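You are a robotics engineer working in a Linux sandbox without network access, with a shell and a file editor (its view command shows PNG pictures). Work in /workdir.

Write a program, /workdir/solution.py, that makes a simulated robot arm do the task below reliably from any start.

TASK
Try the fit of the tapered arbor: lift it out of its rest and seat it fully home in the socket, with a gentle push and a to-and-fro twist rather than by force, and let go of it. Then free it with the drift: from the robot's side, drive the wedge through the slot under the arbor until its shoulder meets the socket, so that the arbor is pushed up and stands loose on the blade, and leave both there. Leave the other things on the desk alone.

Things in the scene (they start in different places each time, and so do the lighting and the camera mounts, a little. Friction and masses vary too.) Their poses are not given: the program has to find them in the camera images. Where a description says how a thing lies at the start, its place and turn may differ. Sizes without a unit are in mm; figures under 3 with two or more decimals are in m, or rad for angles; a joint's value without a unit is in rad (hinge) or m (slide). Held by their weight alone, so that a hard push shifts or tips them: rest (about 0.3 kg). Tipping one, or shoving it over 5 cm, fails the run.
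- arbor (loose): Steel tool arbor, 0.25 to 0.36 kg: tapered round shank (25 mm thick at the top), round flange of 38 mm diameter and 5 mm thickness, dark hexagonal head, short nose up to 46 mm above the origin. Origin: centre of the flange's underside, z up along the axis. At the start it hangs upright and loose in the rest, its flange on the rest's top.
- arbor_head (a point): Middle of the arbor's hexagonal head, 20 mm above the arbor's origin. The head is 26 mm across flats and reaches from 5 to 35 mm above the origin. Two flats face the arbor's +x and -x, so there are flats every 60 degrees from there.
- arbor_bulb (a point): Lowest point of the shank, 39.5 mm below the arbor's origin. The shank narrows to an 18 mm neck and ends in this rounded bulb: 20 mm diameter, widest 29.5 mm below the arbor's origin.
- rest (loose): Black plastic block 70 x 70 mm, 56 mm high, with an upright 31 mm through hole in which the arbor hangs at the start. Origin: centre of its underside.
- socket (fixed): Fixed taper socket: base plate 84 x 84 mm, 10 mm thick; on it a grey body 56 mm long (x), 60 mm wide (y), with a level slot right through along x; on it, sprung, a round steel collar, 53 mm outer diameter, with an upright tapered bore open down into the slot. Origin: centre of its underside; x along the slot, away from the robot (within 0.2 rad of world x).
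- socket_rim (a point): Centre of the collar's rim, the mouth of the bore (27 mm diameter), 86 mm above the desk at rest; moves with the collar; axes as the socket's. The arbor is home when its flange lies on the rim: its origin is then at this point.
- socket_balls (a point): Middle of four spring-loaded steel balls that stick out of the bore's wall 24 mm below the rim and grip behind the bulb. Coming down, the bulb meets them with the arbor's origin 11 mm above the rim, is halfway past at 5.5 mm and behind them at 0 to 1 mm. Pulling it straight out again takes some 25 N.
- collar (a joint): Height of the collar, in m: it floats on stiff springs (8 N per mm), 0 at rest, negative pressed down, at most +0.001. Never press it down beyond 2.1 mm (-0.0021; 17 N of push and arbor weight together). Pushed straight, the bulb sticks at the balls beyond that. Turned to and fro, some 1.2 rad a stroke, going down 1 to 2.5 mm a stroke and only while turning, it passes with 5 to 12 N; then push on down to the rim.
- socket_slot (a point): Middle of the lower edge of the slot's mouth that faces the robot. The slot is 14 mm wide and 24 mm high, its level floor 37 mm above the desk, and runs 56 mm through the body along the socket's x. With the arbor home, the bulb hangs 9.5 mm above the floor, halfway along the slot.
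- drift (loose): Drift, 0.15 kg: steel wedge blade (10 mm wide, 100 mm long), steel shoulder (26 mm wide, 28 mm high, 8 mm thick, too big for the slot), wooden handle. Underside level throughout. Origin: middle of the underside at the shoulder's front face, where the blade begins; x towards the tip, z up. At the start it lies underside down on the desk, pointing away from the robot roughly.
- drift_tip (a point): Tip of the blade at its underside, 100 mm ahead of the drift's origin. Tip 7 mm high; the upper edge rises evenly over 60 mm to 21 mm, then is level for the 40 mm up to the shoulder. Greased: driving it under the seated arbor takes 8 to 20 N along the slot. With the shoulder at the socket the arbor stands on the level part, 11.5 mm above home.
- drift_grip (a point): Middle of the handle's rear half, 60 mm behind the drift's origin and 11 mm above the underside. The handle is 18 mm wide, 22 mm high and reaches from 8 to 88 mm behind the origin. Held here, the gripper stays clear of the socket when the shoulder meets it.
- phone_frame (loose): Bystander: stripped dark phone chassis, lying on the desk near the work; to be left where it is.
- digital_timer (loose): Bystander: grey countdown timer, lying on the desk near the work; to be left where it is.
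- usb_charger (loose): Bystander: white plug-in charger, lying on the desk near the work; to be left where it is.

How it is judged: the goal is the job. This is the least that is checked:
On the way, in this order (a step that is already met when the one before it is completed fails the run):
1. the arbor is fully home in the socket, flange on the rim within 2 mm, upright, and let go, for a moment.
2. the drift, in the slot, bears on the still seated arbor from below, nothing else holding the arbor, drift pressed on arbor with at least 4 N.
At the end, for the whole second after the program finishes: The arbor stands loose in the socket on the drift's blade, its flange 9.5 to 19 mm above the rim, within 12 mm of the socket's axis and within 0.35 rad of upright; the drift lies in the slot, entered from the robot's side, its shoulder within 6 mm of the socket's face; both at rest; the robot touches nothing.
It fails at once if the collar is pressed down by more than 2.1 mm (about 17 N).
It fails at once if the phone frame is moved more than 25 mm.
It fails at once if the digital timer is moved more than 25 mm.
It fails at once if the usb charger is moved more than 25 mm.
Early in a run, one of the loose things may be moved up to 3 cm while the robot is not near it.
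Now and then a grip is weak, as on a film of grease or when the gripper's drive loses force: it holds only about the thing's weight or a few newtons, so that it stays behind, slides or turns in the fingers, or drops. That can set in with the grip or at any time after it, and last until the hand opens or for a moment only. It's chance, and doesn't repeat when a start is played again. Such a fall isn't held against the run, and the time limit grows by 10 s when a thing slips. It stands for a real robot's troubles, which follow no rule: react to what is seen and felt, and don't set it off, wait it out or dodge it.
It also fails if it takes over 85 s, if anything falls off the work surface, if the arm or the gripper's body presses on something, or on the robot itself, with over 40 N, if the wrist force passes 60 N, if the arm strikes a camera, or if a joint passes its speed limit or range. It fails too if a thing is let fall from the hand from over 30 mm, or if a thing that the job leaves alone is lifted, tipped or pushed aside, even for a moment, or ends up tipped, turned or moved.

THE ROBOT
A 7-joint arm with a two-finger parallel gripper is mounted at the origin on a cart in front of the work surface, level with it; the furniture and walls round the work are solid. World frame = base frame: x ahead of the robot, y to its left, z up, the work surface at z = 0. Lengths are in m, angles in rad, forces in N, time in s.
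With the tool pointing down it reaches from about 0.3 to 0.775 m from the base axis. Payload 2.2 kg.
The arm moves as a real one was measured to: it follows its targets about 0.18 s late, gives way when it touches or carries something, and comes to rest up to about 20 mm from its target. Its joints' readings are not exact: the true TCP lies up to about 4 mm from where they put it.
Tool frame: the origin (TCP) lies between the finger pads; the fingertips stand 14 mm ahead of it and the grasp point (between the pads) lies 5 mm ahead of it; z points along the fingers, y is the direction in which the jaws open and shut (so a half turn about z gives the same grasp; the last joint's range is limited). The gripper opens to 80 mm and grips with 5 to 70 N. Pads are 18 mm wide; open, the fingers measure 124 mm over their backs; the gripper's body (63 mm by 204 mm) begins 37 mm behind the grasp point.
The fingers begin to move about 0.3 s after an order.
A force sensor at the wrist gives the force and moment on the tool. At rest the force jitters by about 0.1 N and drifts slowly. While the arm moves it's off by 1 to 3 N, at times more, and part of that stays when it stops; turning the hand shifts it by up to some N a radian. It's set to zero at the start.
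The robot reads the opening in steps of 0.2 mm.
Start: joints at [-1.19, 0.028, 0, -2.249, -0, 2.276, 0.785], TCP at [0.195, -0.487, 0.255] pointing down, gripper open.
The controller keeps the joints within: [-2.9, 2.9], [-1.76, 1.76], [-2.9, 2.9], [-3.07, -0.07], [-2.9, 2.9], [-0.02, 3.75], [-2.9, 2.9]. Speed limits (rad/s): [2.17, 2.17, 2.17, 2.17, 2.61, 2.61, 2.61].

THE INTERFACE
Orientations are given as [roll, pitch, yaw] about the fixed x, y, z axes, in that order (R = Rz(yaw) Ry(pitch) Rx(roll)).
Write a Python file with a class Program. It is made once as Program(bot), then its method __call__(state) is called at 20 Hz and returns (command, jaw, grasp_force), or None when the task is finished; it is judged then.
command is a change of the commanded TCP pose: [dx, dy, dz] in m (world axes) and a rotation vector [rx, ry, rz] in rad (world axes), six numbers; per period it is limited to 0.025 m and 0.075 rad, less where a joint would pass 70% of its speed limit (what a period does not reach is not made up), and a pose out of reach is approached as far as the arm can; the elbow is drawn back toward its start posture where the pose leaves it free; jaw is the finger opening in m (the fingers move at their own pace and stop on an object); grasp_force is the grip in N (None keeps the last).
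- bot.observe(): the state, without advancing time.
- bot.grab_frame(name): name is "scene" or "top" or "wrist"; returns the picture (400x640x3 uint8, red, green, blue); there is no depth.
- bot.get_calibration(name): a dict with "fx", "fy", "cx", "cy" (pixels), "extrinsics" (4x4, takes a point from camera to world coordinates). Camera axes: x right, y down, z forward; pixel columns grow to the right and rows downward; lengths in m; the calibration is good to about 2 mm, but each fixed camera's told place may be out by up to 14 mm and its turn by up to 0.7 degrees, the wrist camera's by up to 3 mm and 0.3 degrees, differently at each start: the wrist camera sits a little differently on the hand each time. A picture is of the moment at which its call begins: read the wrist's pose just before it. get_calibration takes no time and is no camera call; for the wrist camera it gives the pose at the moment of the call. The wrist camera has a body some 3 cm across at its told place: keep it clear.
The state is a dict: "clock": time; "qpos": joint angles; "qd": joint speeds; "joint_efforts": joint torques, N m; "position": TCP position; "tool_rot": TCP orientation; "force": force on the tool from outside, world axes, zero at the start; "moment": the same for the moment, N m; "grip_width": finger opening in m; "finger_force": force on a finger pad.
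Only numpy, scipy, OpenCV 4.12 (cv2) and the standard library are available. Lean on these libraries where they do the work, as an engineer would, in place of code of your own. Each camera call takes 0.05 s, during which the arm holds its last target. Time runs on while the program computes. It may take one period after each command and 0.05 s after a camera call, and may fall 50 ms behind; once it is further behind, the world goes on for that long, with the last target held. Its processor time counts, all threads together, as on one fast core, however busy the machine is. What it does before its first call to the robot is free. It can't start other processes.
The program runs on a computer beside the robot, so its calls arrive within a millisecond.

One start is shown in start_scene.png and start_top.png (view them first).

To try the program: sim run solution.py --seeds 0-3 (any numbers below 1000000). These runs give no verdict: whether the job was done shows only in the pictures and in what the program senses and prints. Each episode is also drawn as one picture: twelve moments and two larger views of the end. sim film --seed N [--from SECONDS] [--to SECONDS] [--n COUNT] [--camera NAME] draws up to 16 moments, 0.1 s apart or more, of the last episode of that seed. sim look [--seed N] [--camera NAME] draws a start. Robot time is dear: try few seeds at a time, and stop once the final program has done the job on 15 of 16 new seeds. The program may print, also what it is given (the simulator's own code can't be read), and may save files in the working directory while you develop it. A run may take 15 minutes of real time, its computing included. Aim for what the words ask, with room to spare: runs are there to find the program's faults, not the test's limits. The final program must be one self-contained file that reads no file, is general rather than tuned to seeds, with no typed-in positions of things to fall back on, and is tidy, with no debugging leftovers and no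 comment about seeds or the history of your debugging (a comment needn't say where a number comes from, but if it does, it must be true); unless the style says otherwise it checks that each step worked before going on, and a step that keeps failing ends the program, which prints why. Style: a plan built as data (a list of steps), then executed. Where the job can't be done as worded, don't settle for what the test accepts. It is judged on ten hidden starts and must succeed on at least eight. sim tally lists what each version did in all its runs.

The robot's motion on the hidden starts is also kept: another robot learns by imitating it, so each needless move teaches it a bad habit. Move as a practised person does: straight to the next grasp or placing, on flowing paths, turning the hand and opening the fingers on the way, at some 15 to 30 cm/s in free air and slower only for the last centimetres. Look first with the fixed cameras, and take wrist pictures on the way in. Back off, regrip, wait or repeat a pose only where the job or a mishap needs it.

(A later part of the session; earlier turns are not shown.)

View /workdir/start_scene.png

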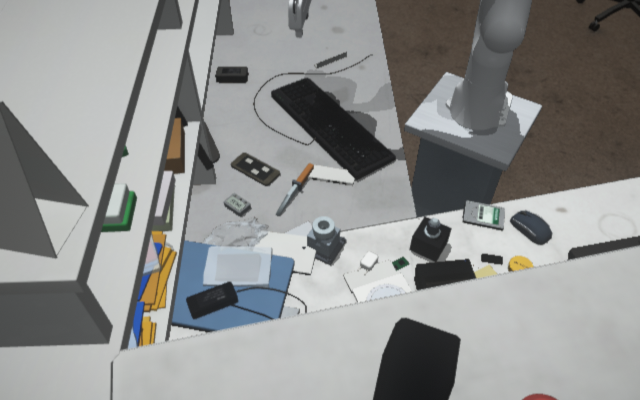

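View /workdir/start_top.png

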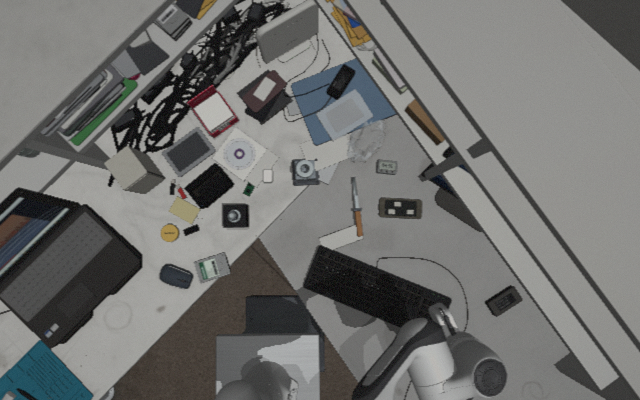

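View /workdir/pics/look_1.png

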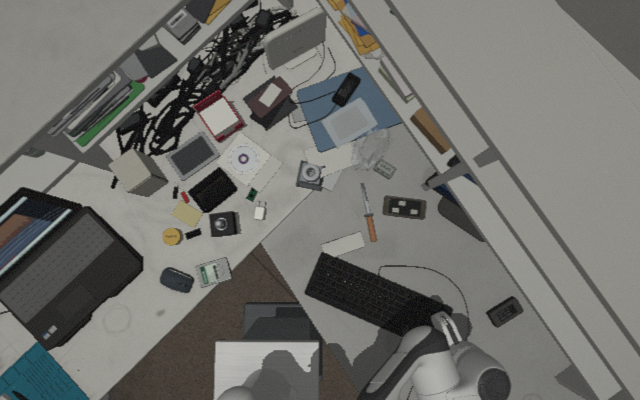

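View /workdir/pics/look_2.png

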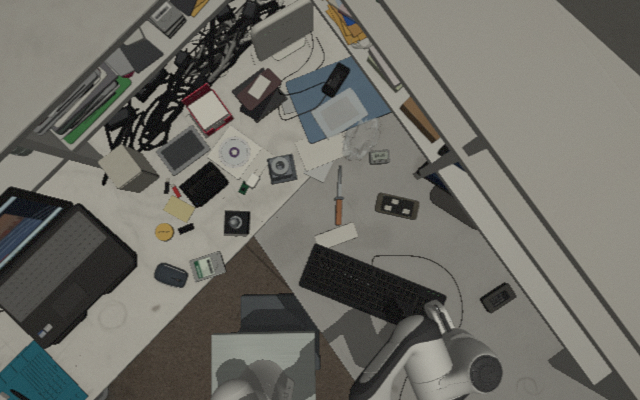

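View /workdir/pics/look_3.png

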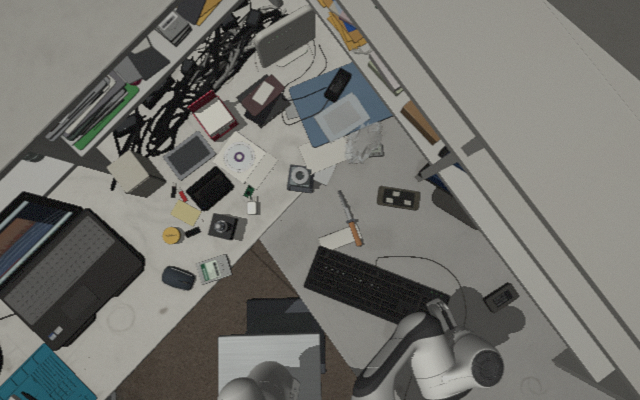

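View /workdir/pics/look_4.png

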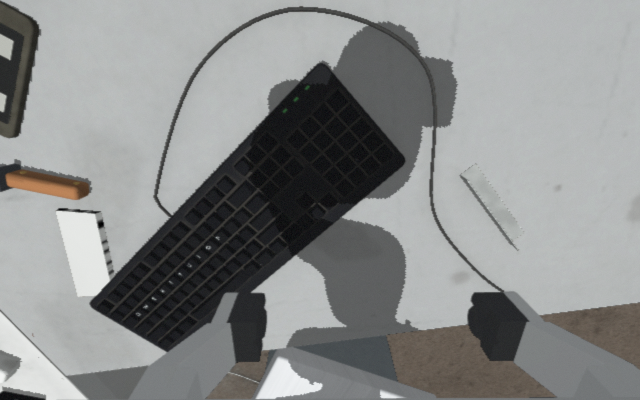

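```bash
cd /workdir; mkdir -p dev data; cat > dev/probe0.py <<'E'
import numpy as np, pickle, time, os
class Program:
    def __init__(s,bot):
        s.bot=bot
        d={'state':bot.observe()}
        for n in ('top','scene','wrist'):
            d[n+'_cal']=bot.get_calibration(n); d[n]=bot.grab_frame(n)
        np.set_printoptions(precision=4,suppress=True)
        for k,v in d.items():
            if k.endswith('cal') or k=='state': print(k,v)
        print(os.getcwd())
        pickle.dump(d,open('/workdir/data/start_%d.pkl'%int(time.time()*1000),'wb'))
    def __call__(s,st): return None
E
time sim run dev/probe0.py --seeds 0-1; ls data
```

```text
seed 0: ran (1.45 s)
  peaks (forces smoothed over 0.04 s; joint_speed as a share of its limit): {'wrist_N': 0.04, 'joint_speed': 0.0}
  printed:
    state {'clock': 0.0, 'qpos': array([-1.1901,  0.0277,  0.0001, -2.2525, -0.    ,  2.2766,  0.7854]), 'qd': array([-0.0024, -0.0009, -0.002 , -0.0002,  0.0012,  0.0039,  0.0004]), 'joint_efforts': array([ -0.004 , -29.4479,   0.0248,  21.4758,   0.476 ,   2.4347,
             0.0297]), 'position': array([ 0.1946, -0.4861,  0.2531]), 'tool_rot': array([-3.1416,  0.0036, -1.19  ]), 'force': array([0., 0., 0.]), 'moment': array([-0.0024, -0.0016, -0.0037]), 'finger_force': 0.0, 'grip_width': 0.08058499999999999}
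    top_cal {'fx': 439.14828373728835, 'fy': 439.14828373728835, 'cx': 318.1073944628899, 'cy': 195.56177201970505, 'extrinsics': array([[-0.003 , -0.9959,  0.0906,  0.4817],
           [-1.    ,  0.0029, -0.0013, -0.1529],
           [ 0.0011, -0.0906, -0.9959,  1.3917],
           [ 0.    ,  0.    ,  0.    ,  1.    ]])}
    scene_cal {'fx': 548.9604056746795, 'fy': 548.9604056746795, 'cx': 315.44561043695427, 'cy': 204.97478905197988, 'extrinsics': array([[-0.4816,  0.6524, -0.5851,  1.3327],
           [ 0.8764,  0.354 , -0.3266,  0.253 ],
           [-0.0059, -0.6701, -0.7423,  1.0663],
           [ 0.    ,  0.    ,  0.    ,  1.    ]])}
    wrist_cal {'fx': 289.95035283125554, 'fy': 289.95035283125554, 'cx': 317.7750319010569, 'cy': 198.5577664781596, 'extrinsics': array([[-0.9284, -0.3463, -0.135 ,  0.2411],
           [-0.3717,  0.8646,  0.3383, -0.5512],
           [-0.0004,  0.3642, -0.9313,  0.3315],
           [ 0.    ,  0.    ,  0.    ,  1.    ]])}
    /workdir
seed 1: ran (1.45 s)
  peaks (forces smoothed over 0.04 s; joint_speed as a share of its limit): {'wrist_N': 0.04, 'joint_speed': 0.0}
  printed:
    state {'clock': 0.0, 'qpos': array([-1.1901,  0.0277,  0.0001, -2.2525,  0.    ,  2.2766,  0.7854]), 'qd': array([-0.002 ,  0.    ,  0.0025,  0.0019,  0.0014,  0.0021,  0.001 ]), 'joint_efforts': array([ -0.0035, -29.4438,   0.0268,  21.4808,   0.4797,   2.4363,
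             0.0297]), 'position': array([ 0.1946, -0.4861,  0.2531]), 'tool_rot': array([-3.1416,  0.0036, -1.19  ]), 'force': array([0., 0., 0.]), 'moment': array([ 0.0036, -0.0083,  0.0024]), 'finger_force': 0.0, 'grip_width': 0.08058499999999999}
    top_cal {'fx': 439.14828373728835, 'fy': 439.14828373728835, 'cx': 318.1073944628899, 'cy': 195.56177201970505, 'extrinsics': array([[-0.019 , -0.9976,  0.0668,  0.4715],
           [-0.9998,  0.0189, -0.0013, -0.1606],
           [ 0.    , -0.0668, -0.9978,  1.3808],
           [ 0.    ,  0.    ,  0.    ,  1.    ]])}
    scene_cal {'fx': 548.9604056746795, 'fy': 548.9604056746795, 'cx': 315.44561043695427, 'cy': 204.97478905197988, 'extrinsics': array([[-0.5087,  0.6537, -0.5603,  1.3523],
           [ 0.8609,  0.3887, -0.3281,  0.2737],
           [ 0.0033, -0.6493, -0.7605,  1.0613],
           [ 0.    ,  0.    ,  0.    ,  1.    ]])}
    wrist_cal {'fx': 289.95035283125554, 'fy': 289.95035283125554, 'cx': 317.7750319010569, 'cy': 198.5577664781596, 'extrinsics': array([[-0.9284, -0.3463, -0.135 ,  0.2411],
           [-0.3717,  0.8646,  0.3383, -0.5512],
           [-0.0004,  0.3642, -0.9313,  0.3315],
           [ 0.    ,  0.    ,  0.    ,  1.    ]])}
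    /workdir
2 run
start_1799214192575.pkl
start_1799214192600.pkl

real	0m3.248s
user	0m0.024s
sys	0m0.004s
```

```bash
cd /workdir; for s in 3 4 5 6 7 8 9 10 11 12 13 14; do sim look --seed $s --camera top >/dev/null; done; ls pics; cat > dev/v.py <<'E'
import cv2,numpy as np,pickle,glob
from scipy.spatial.transform import Rotation as R
np.set_printoptions(precision=4,suppress=True)
ims=[cv2.imread('pics/look_%d.png'%i)[120:270,190:440] for i in range(6,18)]
ims=[cv2.resize(i,None,fx=2,fy=2,interpolation=cv2.INTER_CUBIC) for i in ims]
cv2.imwrite('data/m.png',np.vstack([np.hstack(ims[i:i+3]) for i in range(0,12,3)]))
d=pickle.load(open(sorted(glob.glob('data/start_*'))[0],'rb'))
T=np.eye(4);T[:3,:3]=R.from_euler('xyz',d['state']['tool_rot']).as_matrix();T[:3,3]=d['state']['position']
print(np.linalg.inv(T)@d['wrist_cal']['extrinsics'])
a=cv2.resize(d['top'][120:270,190:440,::-1],None,fx=5,fy=5,interpolation=cv2.INTER_CUBIC)
b=cv2.resize(d['scene'][140:300,220:470,::-1],None,fx=5,fy=5,interpolation=cv2.INTER_CUBIC)
cv2.imwrite('data/m2.png',np.vstack([a,b]))
E
python3 dev/v.py
```

View /workdir/data/m.png

View /workdir/data/m2.png

```text
look_1.png
look_10.png
look_11.png
look_12.png
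look_13.png
look_14.png
look_15.png
look_16.png
look_17.png
look_2.png
look_3.png
look_4.png
look_5.png
look_6.png
look_7.png
look_8.png
look_9.png
[[-0.     -0.9326 -0.3608  0.0775]
 [ 1.      0.0002 -0.0004 -0.019 ]
 [ 0.0004 -0.3608  0.9326 -0.0786]
 [ 0.      0.      0.      1.    ]]
```

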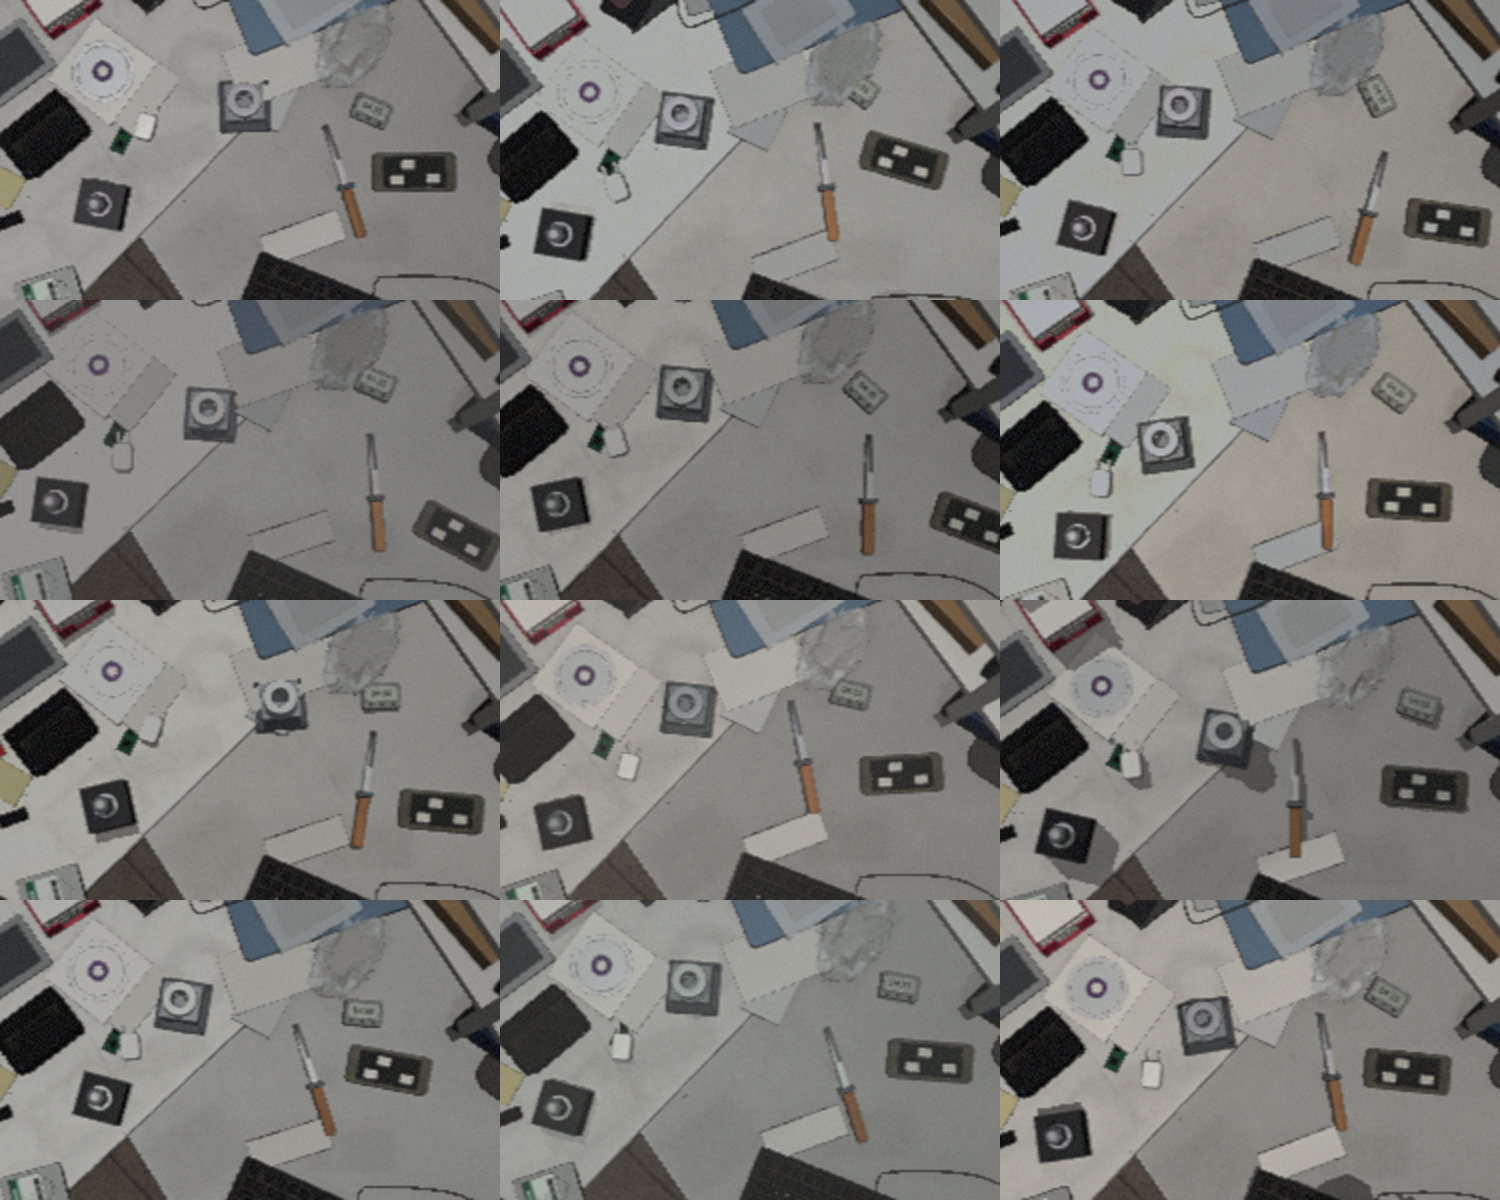

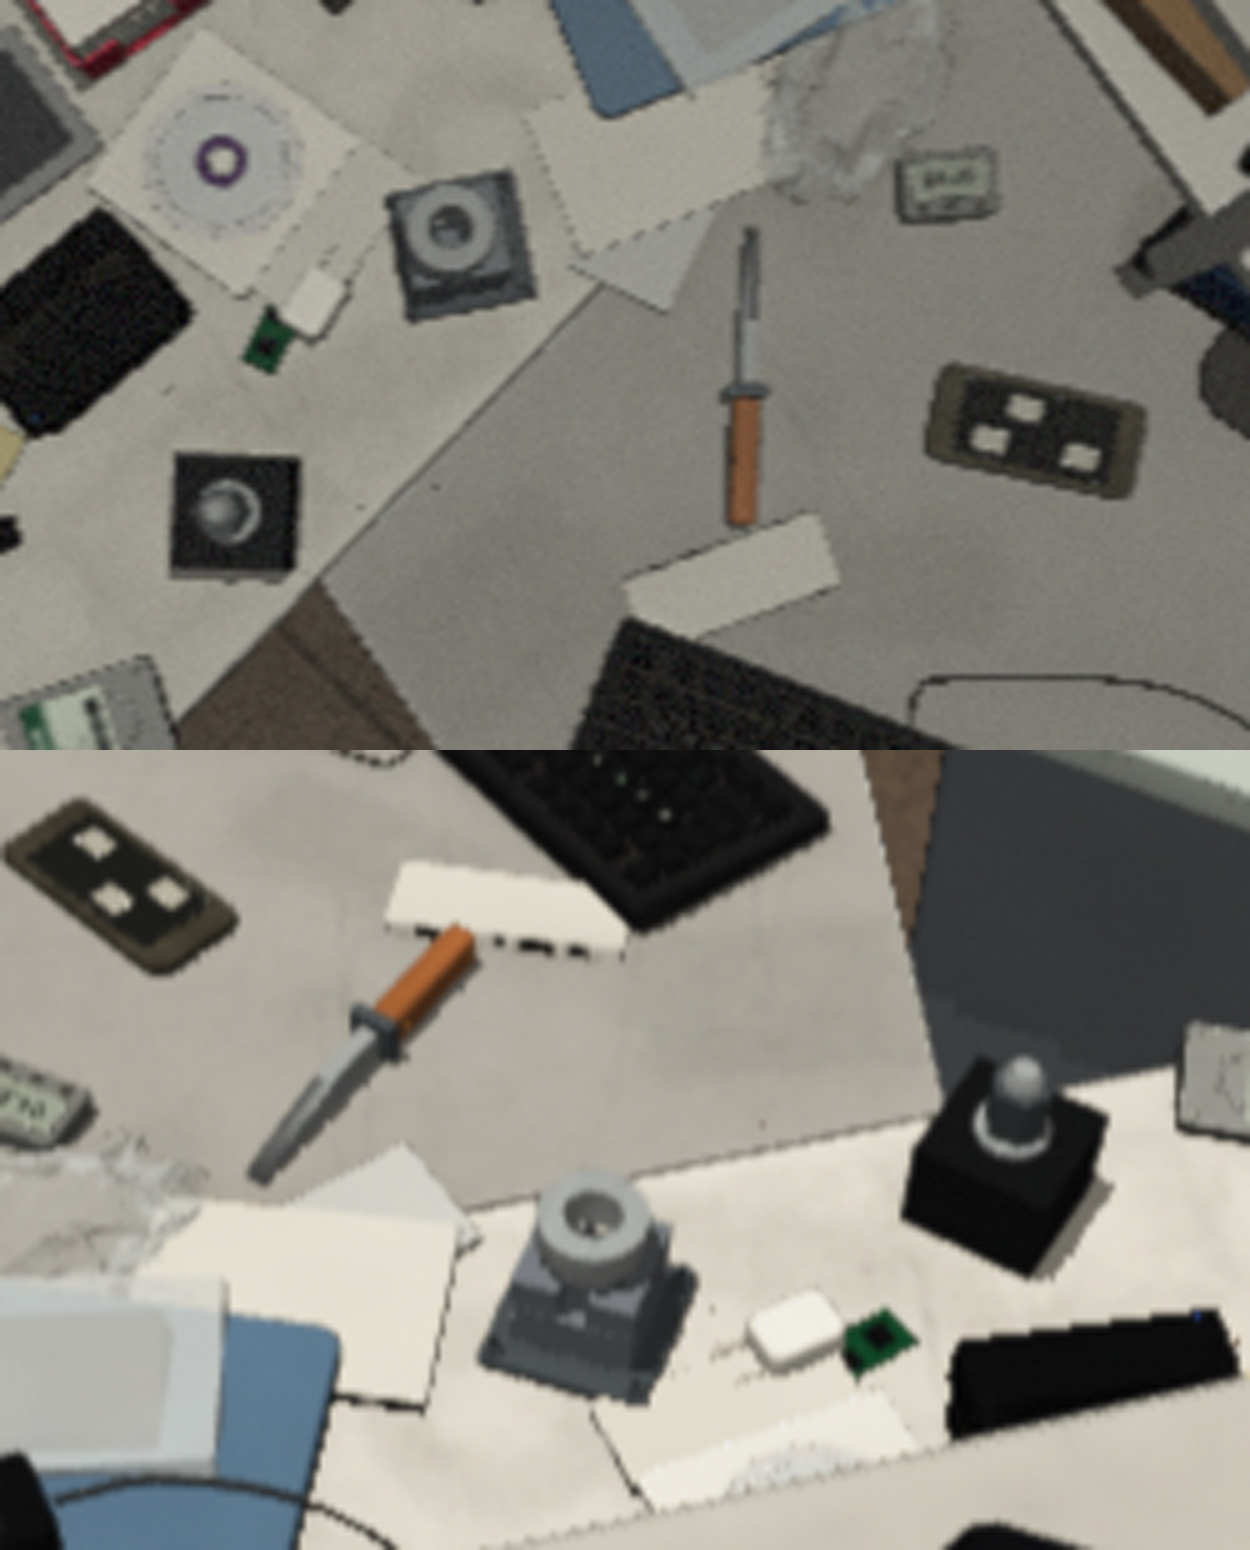

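```bash
cd /workdir; cat > dev/v.py <<'E'
import cv2,numpy as np,pickle,glob
np.set_printoptions(precision=4,suppress=True)
for f in sorted(glob.glob('data/start_*')):
    d=pickle.load(open(f,'rb'));print(d['top_cal']['extrinsics'][:3,3])
d=pickle.load(open(sorted(glob.glob('data/start_*'))[0],'rb'))
def bp(c,u,v,z):
    T=c['extrinsics'];r=T[:3,:3]@[(u-c['cx'])/c['fx'],(v-c['cy'])/c['fy'],1];return T[:3,3]+r*(z-T[2,3])/r[2]
for n,(u,v,z) in dict(sock=(450,228,.086),arb=(230,512,.06),sh=(745,390,.028),tip=(751,228,.007)).items():
    print(n,bp(d['top_cal'],190+u/5-.4,120+v/5-.4,z))
d=pickle.load(open(sorted(glob.glob('data/start_*'))[1],'rb'))
E
python3 dev/v.py
```

```text
[ 0.4715 -0.1606  1.3808]
[ 0.4817 -0.1529  1.3917]
sock [ 0.6507 -0.0497  0.086 ]
arb [0.4851 0.0869 0.06  ]
sh [ 0.5546 -0.2255  0.028 ]
tip [ 0.658  -0.2325  0.007 ]
```

```bash
cd /workdir; cat > dev/probe1.py <<'E'
import numpy as np, pickle, time
from scipy.spatial.transform import Rotation as R
def rot(yaw,tilt=0): return R.from_euler('z',yaw)*R.from_euler('y',-tilt)*R.from_euler('x',np.pi)
class Program:
    def __init__(s,bot):
        s.bot=bot; s.log=[]; s.pics=[]; s.g=s.run(); s.st=bot.observe()
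        s.p=s.st['position'].copy(); s.r=R.from_euler('xyz',s.st['tool_rot']); s.jaw=.08
    def pic(s):
        st=s.bot.observe();c=s.bot.get_calibration('wrist'); s.pics.append((st,c,s.bot.grab_frame('wrist')))
    def go(s,p,r,T,hold=1.):
        p0=s.p.copy();r0=s.r;dr=(r*r0.inv()).as_rotvec();n=int(T*20)
        for i in range(1,n+1+int(hold*20)):
            u=min(1,i/n);u=u**3*(10-15*u+6*u*u)
            pn=p0+(np.array(p)-p0)*u; rn=R.from_rotvec(dr*u)*r0
            c=np.r_[pn-s.p,(rn*s.r.inv()).as_rotvec()]; s.p=pn;s.r=rn
            s.log.append((s.st,s.p.copy(),s.r.as_quat()))
            yield c,s.jaw,40
        s.pic()
    def run(s):
        s.pic()
        yield from s.go([.5,-.25,.22],rot(-.4),2,.5)
        yield from s.go([.6,-.05,.2],rot(0),1.5,.5)
        yield from s.go([.485,.087,.17],rot(0),1.5)
        yield from s.go([.485,.087,.125],rot(0),1)
        s.jaw=.026
        yield from s.go([.62,-.02,.17],rot(0),1.5)
        yield from s.go([.65,-.05,.15],rot(0),1)
        yield from s.go([.65,-.05,.15],rot(.6),.8,.3)
        yield from s.go([.65,-.05,.15],rot(-.6),.8,.3)
        yield from s.go([.65,-.05,.14],rot(-.6),3,.5)
        s.jaw=.05
        yield from s.go([.49,-.22,.12],rot(0,.6),2)
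        yield from s.go([.49,-.22,.06],rot(0,.6),1)
        s.jaw=.018
        yield from s.go([.44,-.085,.11],rot(.17,.6),1.5)
        yield from s.go([.44,-.085,.06],rot(.17,.6),1)
        yield from s.go([.47,-.08,.06],rot(.17,.6),2)
    def __call__(s,st):
        s.st=st
        c=next(s.g,None)
        if c is None: pickle.dump((s.log,s.pics),open('/workdir/data/p1.pkl','wb'))
        return c
E
time sim run dev/probe1.py --seeds 1
cat > dev/v.py <<'E'
import cv2,numpy as np,pickle,glob
from scipy.spatial.transform import Rotation as R
np.set_printoptions(precision=1,suppress=True,linewidth=200)
log,pics=pickle.load(open('data/p1.pkl','rb'))
ims=[p[2][:,:,::-1] for p in pics]
cv2.imwrite('data/m.png',np.vstack([np.hstack(ims[i:i+2]) for i in (1,3,5)]))
cv2.imwrite('data/m2.png',np.vstack([np.hstack(ims[i:i+2]) for i in (9,11,13)]))
for st,p,q in log[::4]:
    print('%.2f'%st['clock'],p*1e3,(st['position']-p)*1e3,(R.from_euler('xyz',st['tool_rot'])*R.from_quat(q).inv()).as_rotvec()*1e3,st['force'],'%.1f'%(st['grip_width']*1e3))
E
python3 dev/v.py
```

View /workdir/data/m.png

View /workdir/data/m2.png

```text
seed 1: ran (33.75 s)
  peaks (forces smoothed over 0.04 s; joint_speed as a share of its limit): {'wrist_N': 0.85, 'joint_speed': 0.69}
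seed 1 drawn, picture: /workdir/pics/film_3_1.png
1 run
0.00 [ 194.6 -486.   253.1] [-0. -0.  0.] [ 0.   0.  -0.1] [0. 0. 0.] 80.6
0.25 [ 199.5 -482.3  252.6] [-4.9 -3.8  0.5] [  0.    0.  -12.7] [-0.  -0.  -0.1] 80.6
0.45 [ 218.7 -467.4  250.5] [-22.  -17.1   1.9] [  1.7   0.8 -57.5] [-0.9 -0.1  0.3] 80.1
0.65 [ 255.  -439.4  246.6] [-41.  -34.3   2.1] [   8.2    3.9 -112.8] [-0.4 -0.  -0.7] 79.9
0.85 [ 305.  -400.7  241.2] [-53.6 -48.9   0.8] [  11.7    6.4 -156.9] [-0.6 -0.6 -0.5] 79.9
1.05 [ 361.6 -357.   235. ] [-59.1 -54.4   1.1] [  11.8    7.3 -179.2] [-0.3  0.1  0.9] 79.9
1.25 [ 415.9 -315.   229.1] [-58.1 -48.5   4.7] [   8.8    4.3 -176.6] [1.4 1.4 0.1] 79.9
1.45 [ 459.8 -281.1  224.4] [-53.2 -32.4   6.6] [   5.6   -2.  -151.9] [ 2.9  3.2 -0.5] 79.9
1.65 [ 487.6 -259.6  221.3] [-40.5 -16.3   4.8] [   3.    -1.9 -105.5] [ 1.2  4.1 -0.3] 79.9
1.85 [ 498.9 -250.9  220.1] [-22.   -3.4   1.4] [  2.8  -3.8 -59. ] [2.4 3.4 1.2] 79.9
2.05 [ 500. -250.  220.] [-8.   4.9 -1.7] [  4.8  -5.9 -29.8] [ 2.   3.1 -0. ] 79.9
2.25 [ 500. -250.  220.] [-4.7  5.5 -2.4] [  4.8  -6.8 -23.1] [ 1.8  2.8 -0.3] 79.9
2.45 [ 500. -250.  220.] [-5.   3.9 -2.2] [  2.1  -6.1 -21.9] [ 1.5  2.9 -0.1] 79.9
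2.70 [ 500.9 -248.3  219.8] [-5.9  1.9 -2.3] [ -0.6  -4.5 -23.8] [ 1.4  3.  -0.2] 79.9
2.90 [ 508.7 -232.7  218.3] [-13.2 -12.7  -0.8] [ -2.   -3.6 -51. ] [ 0.9  2.7 -0.2] 79.9
3.10 [ 526.2 -197.7  214.8] [-24.9 -35.5   2.1] [ -1.8  -2.6 -95. ] [ 1.   1.9 -0.2] 79.9
3.30 [ 550. -150.  210.] [-34.  -51.2   4.4] [   1.5   -0.3 -127.2] [ 1.2  2.8 -0.4] 79.9
3.50 [ 573.8 -102.3  205.2] [-35.6 -51.1   5.4] [   6.3    0.5 -125.5] [ 1.2  3.6 -0.6] 79.9
3.70 [591.3 -67.3 201.7] [-29.9 -37.1   4.3] [  7.1  -1.4 -90.6] [ 1.6  3.9 -1.1] 79.9
3.90 [599.1 -51.7 200.2] [-18.9 -15.7   1.2] [  8.1  -5.6 -44.6] [ 1.1  4.9 -0.3] 79.9
4.10 [600. -50. 200.] [-9.   1.3 -1.9] [ 11.2  -8.9 -12.6] [ 1.7  5.1 -0.4] 79.9
4.30 [600. -50. 200.] [-5.9  3.2 -2.7] [ 10.1 -10.2  -8.8] [ 1.6  4.5 -0. ] 79.9
4.50 [600. -50. 200.] [-5.5  0.9 -2.7] [  5.  -10.4 -11.6] [1.4 4.2 0.1] 79.9
4.75 [599.  -48.8 199.7] [-4.3 -0.7 -2.8] [ -0.7  -9.6 -10.8] [ 1.4  4.5 -0.1] 79.9
4.95 [590.  -38.1 197.4] [  4.7 -11.   -0.8] [-4.2 -8.8 -9.3] [ 1.2  3.8 -0. ] 79.9
5.15 [569.9 -14.2 192.2] [ 23.7 -27.9   2.6] [-6.  -4.5  2.5] [2.2 3.7 1. ] 79.9
5.35 [542.5  18.5 185. ] [ 39.1 -38.9   0.3] [-0.5  8.6 19. ] [1.9 2.8 0. ] 79.9
5.55 [515.1  51.2 177.8] [ 42.7 -38.5  -1. ] [-1.  11.8 22.7] [2.7 4.1 0.3] 79.9
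5.75 [495.   75.1 172.6] [ 34.  -27.8  -1.8] [-2.9 12.3 24.1] [ 1.6  6.  -0.4] 79.9
5.95 [486.   85.8 170.3] [ 18.8 -12.9  -4. ] [-4.9 12.1 24.9] [ 0.4  5.2 -0.5] 79.9
6.15 [485.  87. 170.] [ 6.7 -2.6 -6. ] [-6.2 11.7 25. ] [ 1.2  5.  -0.3] 79.9
6.35 [485.  87. 170.] [ 3.7 -0.9 -6.2] [-5.9 11.3 24.1] [ 1.   4.6 -0.3] 79.9
6.55 [485.  87. 170.] [ 3.9 -2.  -6.2] [-6.4 11.1 20.9] [ 1.6  4.7 -0.1] 79.9
6.75 [485.  87. 170.] [ 3.9 -1.9 -6.4] [-6.8 11.1 19.6] [ 1.6  4.7 -0. ] 79.9
6.95 [485.  87. 170.] [ 3.8 -1.8 -6.5] [-7.2 11.1 18.8] [ 1.7  4.8 -0.1] 79.9
7.15 [485.   87.  169.9] [ 3.8 -1.8 -6.5] [-7.7 11.1 17.8] [1.7 4.7 0. ] 79.9
7.40 [485.   87.  165.3] [ 3.8 -1.8 -1.9] [-8.2 10.9 16.9] [1.7 4.5 0. ] 79.9
7.60 [485.   87.  151.7] [ 3.2 -2.  10.6] [-8.5  8.1 16.8] [1.7 4.7 0.1] 79.9
7.80 [485.   87.  135.6] [ 0.3 -2.5 20.3] [-7.3  2.6 16.9] [1.2 4.3 1.2] 79.9
8.00 [485.   87.  126.2] [-1.3 -2.3 14.6] [-3.6  2.1 16.6] [1.4 4.6 0.4] 79.9
8.20 [485.  87. 125.] [-1.8 -2.3  2.2] [-1.2  5.6 15.6] [ 1.7  5.1 -0.5] 79.9
8.40 [485.  87. 125.] [-2.1 -2.5 -1.4] [-1.8  7.  15.5] [1.6 4.3 0.4] 79.9
8.60 [485.  87. 125.] [-2.  -2.4 -1.4] [-2.9  6.4 16.1] [1.4 4.5 0.2] 79.9
8.80 [485.  87. 125.] [-2.  -2.5 -1.5] [-4.1  6.2 16.4] [1.3 4.4 0.1] 79.9
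9.00 [485.  87. 125.] [-2.  -2.6 -1.5] [-5.2  6.  16.6] [1.3 4.4 0.2] 79.9
9.20 [485.  87. 125.] [-2.  -2.7 -1.6] [-6.2  5.9 16.8] [1.4 4.4 0.3] 79.9
9.45 [489.8  83.2 126.6] [-6.7  0.9 -3.2] [-7.2  5.7 17. ] [1.3 4.5 0.2] 79.9
9.65 [507.   69.6 132.3] [-22.8  11.8  -8.5] [-8.3  4.3 11.6] [ 1.3  4.5 -0.1] 73.8
9.85 [535.8  46.7 141.9] [-39.1  25.3 -11.4] [ -9.6 -14.4  -4.1] [0.9 4.6 0.3] 54.3
10.05 [569.2  20.3 153.1] [-47.4  31.6 -11.5] [-11.9 -20.8  -8.2] [2.5 5.1 0.9] 34.3
10.25 [598.   -2.6 162.7] [-43.7  26.4  -9.3] [-14.1 -21.2 -10.8] [1.8 4.3 0.8] 26.1
10.45 [615.2 -16.2 168.4] [-30.7  15.5  -5.9] [-15.9 -20.1 -12.4] [1.8 4.1 1.4] 26.1
10.65 [620. -20. 170.] [-14.8   4.3  -2.9] [-16.9 -18.6 -13. ] [ 2.1  3.9 -0.1] 26.1
10.85 [620. -20. 170.] [-6.   0.1 -2.5] [-17.3 -17.6 -12.7] [1.7 4.7 0.4] 26.1
11.05 [620. -20. 170.] [-4.6  0.1 -3. ] [-17.4 -17.  -12.6] [1.7 4.6 0. ] 26.1
11.25 [620. -20. 170.] [-4.6  0.1 -2.9] [-17.4 -16.9 -12.6] [1.7 4.6 0. ] 26.1
11.45 [620. -20. 170.] [-4.6  0.1 -2.9] [-17.4 -16.9 -12.6] [ 1.7  4.3 -0. ] 26.1
11.65 [620. -20. 170.] [-4.6  0.1 -2.9] [-17.4 -16.9 -12.6] [ 1.7  4.4 -0. ] 26.1
11.90 [620.8 -20.8 169.5] [-5.4  0.9 -2.4] [-17.4 -16.9 -12.6] [ 1.7  4.4 -0. ] 26.1
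12.10 [627.1 -27.1 165.3] [-11.3   7.    1.8] [-17.4 -17.1 -12.4] [ 1.7  4.6 -0.2] 26.1
12.30 [637.8 -37.8 158.1] [-18.1  13.9   7. ] [-17.7 -17.8 -11.5] [1.5 4.7 0.8] 26.1
12.50 [646.9 -46.9 152.1] [-18.3  12.5   6.8] [-18.3 -17.6 -11.3] [0.9 4.7 1.1] 26.1
12.70 [650. -50. 150.] [-11.6   4.9   1. ] [-18.4 -16.3 -12.1] [1.3 4.2 0.9] 26.1
12.90 [650. -50. 150.] [-6.   0.5 -3.5] [-18.5 -15.3 -12.5] [ 2.2  4.5 -0.1] 26.1
13.10 [650. -50. 150.] [-4.6  0.4 -3.5] [-18.6 -15.3 -12.5] [1.5 4.4 0.2] 26.1
13.30 [650. -50. 150.] [-4.2  0.4 -3.1] [-18.6 -15.6 -12.5] [1.4 4.4 0.3] 26.1
13.50 [650. -50. 150.] [-4.2  0.4 -3.1] [-18.6 -15.6 -12.5] [1.4 4.5 0.3] 26.1
13.70 [650. -50. 150.] [-4.2  0.4 -3.1] [-18.6 -15.5 -12.5] [1.5 4.4 0.1] 26.1
13.95 [650. -50. 150.] [-4.2  0.4 -3.1] [-18.4 -15.8 -41.8] [1.5 4.5 0.1] 26.1
14.15 [650. -50. 150.] [-4.3  0.4 -3.1] [ -16.9  -17.3 -213.2] [1.9 4.5 0.3] 26.1
14.35 [650. -50. 150.] [-4.3  1.9 -3.2] [  -5.6  -16.8 -308.8] [1.1 5.  0.3] 26.1
14.55 [650. -50. 150.] [-4.4  1.6 -3. ] [   2.6  -15.7 -179.1] [ 0.5  6.3 -0.1] 26.1
14.75 [650. -50. 150.] [-4.4  0.9 -2.7] [  4.2 -16.1 -52.7] [ 0.6  6.  -0. ] 26.1
14.95 [650. -50. 150.] [-4.4  1.4 -2.7] [  4.5 -16.2 -25. ] [0.1 6.5 0.1] 26.1
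15.20 [650. -50. 150.] [-4.4  1.4 -2.7] [  2.7 -16.6 192. ] [0.2 6.2 0.1] 26.1
15.40 [650. -50. 150.] [-4.7 -1.6 -2.9] [ -5.3 -14.8 584.8] [1.  5.7 0.4] 26.1
15.60 [650. -50. 150.] [-4.8 -2.3 -3.3] [ -9.5 -12.2 714.4] [ 0.7  4.7 -0.1] 26.1
15.80 [650. -50. 150.] [-4.6 -0.8 -2.9] [-11.3 -12.5 497.9] [ 1.6  3.9 -0.6] 26.1
16.00 [650. -50. 150.] [-4.5 -0.3 -2.7] [-12.5 -13.  394.7] [1.5 3.2 0.2] 26.1
16.25 [650. -50. 150.] [-4.6 -1.2 -2.7] [-13.  -13.  377.2] [1.4 3.3 0.1] 26.1
16.45 [650.  -50.  149.9] [-4.6 -1.2 -2.6] [-13. -13. 375.] [1.5 3.3 0.2] 26.1
16.65 [650.  -50.  149.5] [-4.6 -1.2 -2.2] [-12.9 -13.  374. ] [1.5 3.4 0.2] 26.1
16.85 [650. -50. 149.] [-4.6 -1.2 -1.8] [-12.9 -12.8 373.2] [1.4 3.4 0.2] 26.1
17.05 [650.  -50.  148.1] [-4.7 -1.2 -1.4] [-12.7 -12.1 372.5] [1.4 3.3 0.3] 26.1
17.25 [650.  -50.  147.1] [-4.9 -1.1 -1.1] [-12.5 -11.  371.9] [1.4 3.6 0.1] 26.1
17.45 [650.  -50.  145.9] [-5.2 -0.7 -0.9] [-11.5  -9.7 371.4] [1.6 3.6 0.4] 26.1
17.65 [650.  -50.  144.7] [-5.5 -0.5 -0.8] [ -9.7  -8.4 370.8] [1.5 3.4 0.1] 26.1
17.85 [650.  -50.  143.5] [-5.8 -0.4 -0.7] [ -7.9  -7.  370.2] [1.9 3.8 0.3] 26.1
18.05 [650.  -50.  142.4] [-6.2 -0.2 -0.7] [ -6.2  -5.7 369.7] [1.6 3.8 0.2] 26.1
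18.25 [650.  -50.  141.4] [-6.4 -0.1 -0.9] [ -4.6  -4.4 369.2] [1.8 3.3 0.4] 26.1
18.45 [650.  -50.  140.7] [-6.5  0.1 -1. ] [ -3.3  -3.5 368.7] [1.4 3.4 0.3] 26.1
18.65 [650.  -50.  140.3] [-6.6  0.2 -1.3] [ -2.1  -2.9 368.3] [1.7 3.4 0.2] 26.1
18.85 [650.  -50.  140.1] [-6.7  0.3 -1.5] [ -1.   -2.5 367.9] [1.9 3.3 0.2] 26.1
19.05 [650. -50. 140.] [-6.7  0.4 -1.7] [ -0.1  -2.4 367.6] [1.8 3.2 0.1] 26.1
19.25 [650. -50. 140.] [-6.7  0.5 -1.7] [  0.7  -2.6 367.2] [1.8 3.  0.4] 26.1
19.45 [650. -50. 140.] [-6.7  0.5 -1.7] [  1.4  -2.8 366.9] [1.9 2.9 0.2] 26.1
19.65 [650. -50. 140.] [-6.6  0.6 -1.7] [  2.   -2.9 366.5] [1.8 3.  0.1] 26.1
19.90 [647.4 -52.7 139.7] [-4.1  3.4 -1.4] [  3.8   6.7 357. ] [1.7 3.  0. ] 26.1
20.10 [637.4 -63.4 138.4] [ 6.4 12.2  0. ] [  5.5  42.6 320.5] [ 1.4  3.8 -0.4] 32.2
20.30 [618.4 -83.6 136. ] [26.4 22.7 -1.4] [ -4.8  82.3 260.2] [ 2.1  4.1 -0.1] 48.8
20.50 [ 592.2 -111.4  132.8] [41.6 29.9 -6.6] [-21.9 116.3 218.4] [ 2.2  4.6 -0. ] 49.9
20.70 [ 562.5 -143.   129.1] [48.3 31.3 -6.6] [-50.3 134.  193.2] [2.3 4.6 1.5] 49.9
20.90 [ 534.  -173.2  125.5] [45.5 29.  -6. ] [-87.1 132.1 188.8] [-0.3  3.   0.4] 49.9
21.10 [ 511.1 -197.6  122.6] [36.4 24.9 -7.1] [-113.9  121.6  189.6] [-0.2  4.9  0.4] 49.9
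21.30 [ 496.5 -213.1  120.8] [24.5 18.6 -2.2] [-139.7  103.4  195.7] [-0.2  5.4  1.6] 49.9
21.50 [ 490.6 -219.4  120.1] [11.4  8.  -0.2] [-165.8   71.6  221.5] [-1.6  5.2  0.9] 49.9
21.70 [ 490. -220.  120.] [ 4.5  2.3 -1.4] [-174.8   45.6  242.8] [-1.5  5.1  1.4] 49.9
21.90 [ 490. -220.  120.] [ 5.3  4.1 -0.9] [-176.7   37.6  253. ] [-1.5  5.4  1.6] 49.9
22.10 [ 490. -220.  120.] [ 6.1  5.5 -0.4] [-179.2   35.6  260.2] [-1.   5.6  1.2] 49.9
22.30 [ 490. -220.  120.] [ 6.5  6.2 -0.2] [-181.6   34.7  265.7] [-1.   5.4  1.4] 49.9
22.50 [ 490. -220.  120.] [6.8 6.9 0. ] [-183.9   33.8  270.9] [-1.3  5.4  1.4] 49.9
22.70 [ 490.  -220.   119.9] [7.  7.3 0.3] [-186.    33.1  275.6] [-1.2  5.5  1.4] 49.9
22.95 [ 490.  -220.   113.8] [6.8 7.1 6.4] [-188.7   33.   279.6] [-0.9  6.   1.7] 49.9
23.15 [ 490.  -220.    95.6] [ 5.   4.7 21.7] [-190.3   33.8  276.5] [-1.   5.4  1.8] 49.9
23.35 [ 490.  -220.    74.1] [ 1.5  5.5 28.9] [-187.1   35.1  268.6] [-1.7  5.1  2. ] 49.9
23.55 [ 490.  -220.    61.6] [-1.9 10.2 20.1] [-176.8   35.6  262. ] [-1.4  5.8  1.2] 49.9
23.75 [ 490. -220.   60.] [-1.8 11.3  5.7] [-168.7   35.2  257.3] [-1.2  5.4  0.9] 49.9
23.95 [ 490. -220.   60.] [-0.7 10.1  0.8] [-166.7   34.8  254.9] [-0.8  5.8  1.1] 49.9
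24.15 [ 490. -220.   60.] [0.  9.3 1.1] [-169.3   33.7  256.5] [-1.2  5.5  1.3] 49.9
24.35 [ 490. -220.   60.] [0.  9.2 1. ] [-171.2   33.8  259.4] [-1.2  5.4  1.5] 49.9
24.55 [ 490. -220.   60.] [-0.1  9.1  0.8] [-173.    34.2  262.1] [-1.1  5.7  1.1] 49.9
24.75 [ 490. -220.   60.] [-0.1  8.9  0.6] [-174.8   34.4  264.6] [-1.   5.9  1.1] 49.9
25.00 [ 488.2 -215.2   61.8] [ 1.6  4.1 -1.3] [-176.7   33.9  261.3] [-1.   5.6  1.3] 49.9
25.20 [ 481.8 -198.    68.2] [  9.  -11.3  -7.2] [-179.3   29.3  246.6] [-1.   5.5  1.5] 43.8
25.40 [ 471.2 -169.2   78.8] [ 20.3 -29.5 -17.5] [-181.6   17.7  230.7] [-1.1  4.8  1.4] 24.3
25.60 [ 458.8 -135.8   91.2] [ 26.5 -36.  -24.7] [-179.2    3.2  228. ] [-1.2  5.   0.8] 18.2
25.80 [ 448.2 -107.   101.8] [ 26.9 -30.7 -22.6] [-176.9   -6.5  235.8] [-1.9  5.8  0.9] 17.9
26.00 [441.8 -89.8 108.2] [ 21.7 -17.  -15.9] [-176.6   -9.9  252.6] [-1.9  6.2  1.9] 17.9
26.20 [440. -85. 110.] [13.9 -2.5 -9.2] [-179.3   -8.3  271. ] [-1.2  6.6  1.2] 17.9
26.40 [440. -85. 110.] [ 9.2  3.1 -6.2] [-183.    -5.6  279.1] [-1.5  5.8  1.1] 17.9
26.60 [440. -85. 110.] [ 8.6  3.4 -6. ] [-183.7   -5.   280.1] [-1.3  5.6  1.1] 17.9
26.80 [440. -85. 110.] [ 8.6  3.7 -5.9] [-183.2   -5.3  280.4] [-1.5  5.4  1.3] 17.9
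27.00 [440. -85. 110.] [ 8.7  4.  -5.9] [-182.5   -5.6  280.7] [-1.3  5.5  1.2] 17.9
27.20 [440. -85. 110.] [ 8.7  4.2 -5.8] [-181.9   -5.8  280.9] [-1.3  5.4  1.2] 17.9
27.45 [440.  -85.  108.7] [ 8.8  4.5 -4.4] [-181.1   -6.2  281.1] [-1.3  5.6  0.9] 17.9
27.65 [440.  -85.   98.2] [8.7 4.5 5.8] [-181.7   -5.9  281.2] [-1.3  5.4  1. ] 17.9
27.85 [440.  -85.   80.3] [ 7.1  4.3 20.9] [-188.    -4.8  281. ] [-1.5  5.9  1.8] 17.9
28.05 [440.  -85.   65.2] [ 3.8  7.  24.9] [-182.    -3.   268.2] [-1.   5.8  1.5] 17.9
28.25 [440.  -85.   60.1] [-1.1  9.5 13.8] [-175.9   -0.3  267.9] [-1.4  5.6  1.2] 17.9
28.45 [440. -85.  60.] [-1.2  9.3  4.1] [-170.3    0.1  268.2] [-1.4  5.3  1.1] 17.9
28.65 [440. -85.  60.] [-0.1  8.6  2.7] [-169.4   -0.9  267.5] [-1.6  5.5  1.5] 17.9
28.85 [440. -85.  60.] [0.2 8.7 2.8] [-169.7   -1.5  267.9] [-1.5  5.7  1.2] 17.9
29.05 [440. -85.  60.] [0.2 8.8 2.8] [-169.7   -1.5  268. ] [-1.4  5.7  1.1] 17.9
29.25 [440. -85.  60.] [0.2 8.8 2.8] [-169.7   -1.5  268. ] [-1.4  5.8  1.2] 17.9
29.50 [440.1 -85.   60. ] [0.1 8.7 2.8] [-169.7   -1.5  268. ] [-1.4  5.8  1.2] 17.9
29.70 [441.2 -84.8  60. ] [-0.9  8.6  2.9] [-169.7   -1.6  268. ] [-1.4  5.8  1. ] 17.9
29.90 [443.9 -84.3  60. ] [-2.9  8.1  3.1] [-170.4   -2.4  267.6] [-1.5  5.7  1. ] 17.9
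30.10 [448.3 -83.6  60. ] [-4.9  7.7  3.9] [-172.3   -5.   266.8] [-1.9  5.8  1.3] 17.9
30.30 [453.6 -82.7  60. ] [-6.3  7.5  4.8] [-174.7   -9.3  265.7] [-1.5  6.1  1.4] 17.9
30.50 [459.2 -81.8  60. ] [-6.7  7.6  5.4] [-176.1  -14.5  264. ] [-1.1  6.   1.2] 17.9
30.70 [464.1 -81.   60. ] [-6.1  7.8  5.7] [-176.9  -19.   262.3] [-1.8  5.9  1.3] 17.9
30.90 [467.6 -80.4  60. ] [-4.6  8.   5.5] [-176.8  -19.6  262.2] [-1.5  5.5  1.5] 17.9
31.10 [469.5 -80.1  60. ] [-2.5  8.3  5.4] [-176.9  -19.9  262.3] [-1.3  5.7  1. ] 17.9
31.30 [470. -80.  60.] [-0.7  8.5  5.3] [-176.8  -20.2  262.2] [-1.6  5.5  1.4] 17.9
31.50 [470. -80.  60.] [-0.   8.5  5.1] [-176.6  -20.4  262.1] [-1.8  5.4  1.5] 17.9
31.70 [470. -80.  60.] [0.  8.5 5. ] [-176.6  -20.3  261.9] [-1.9  5.4  1.5] 17.9
31.90 [470. -80.  60.] [-0.   8.4  5. ] [-176.5  -20.3  261.9] [-1.9  5.4  1.3] 17.9
32.10 [470. -80.  60.] [-0.   8.4  5. ] [-176.5  -20.3  261.9] [-1.9  5.5  1.3] 17.9
32.30 [470. -80.  60.] [-0.   8.4  5. ] [-176.5  -20.3  261.9] [-2.   5.5  1.4] 17.9

real	0m29.953s
user	0m0.029s
sys	0m0.004s
```

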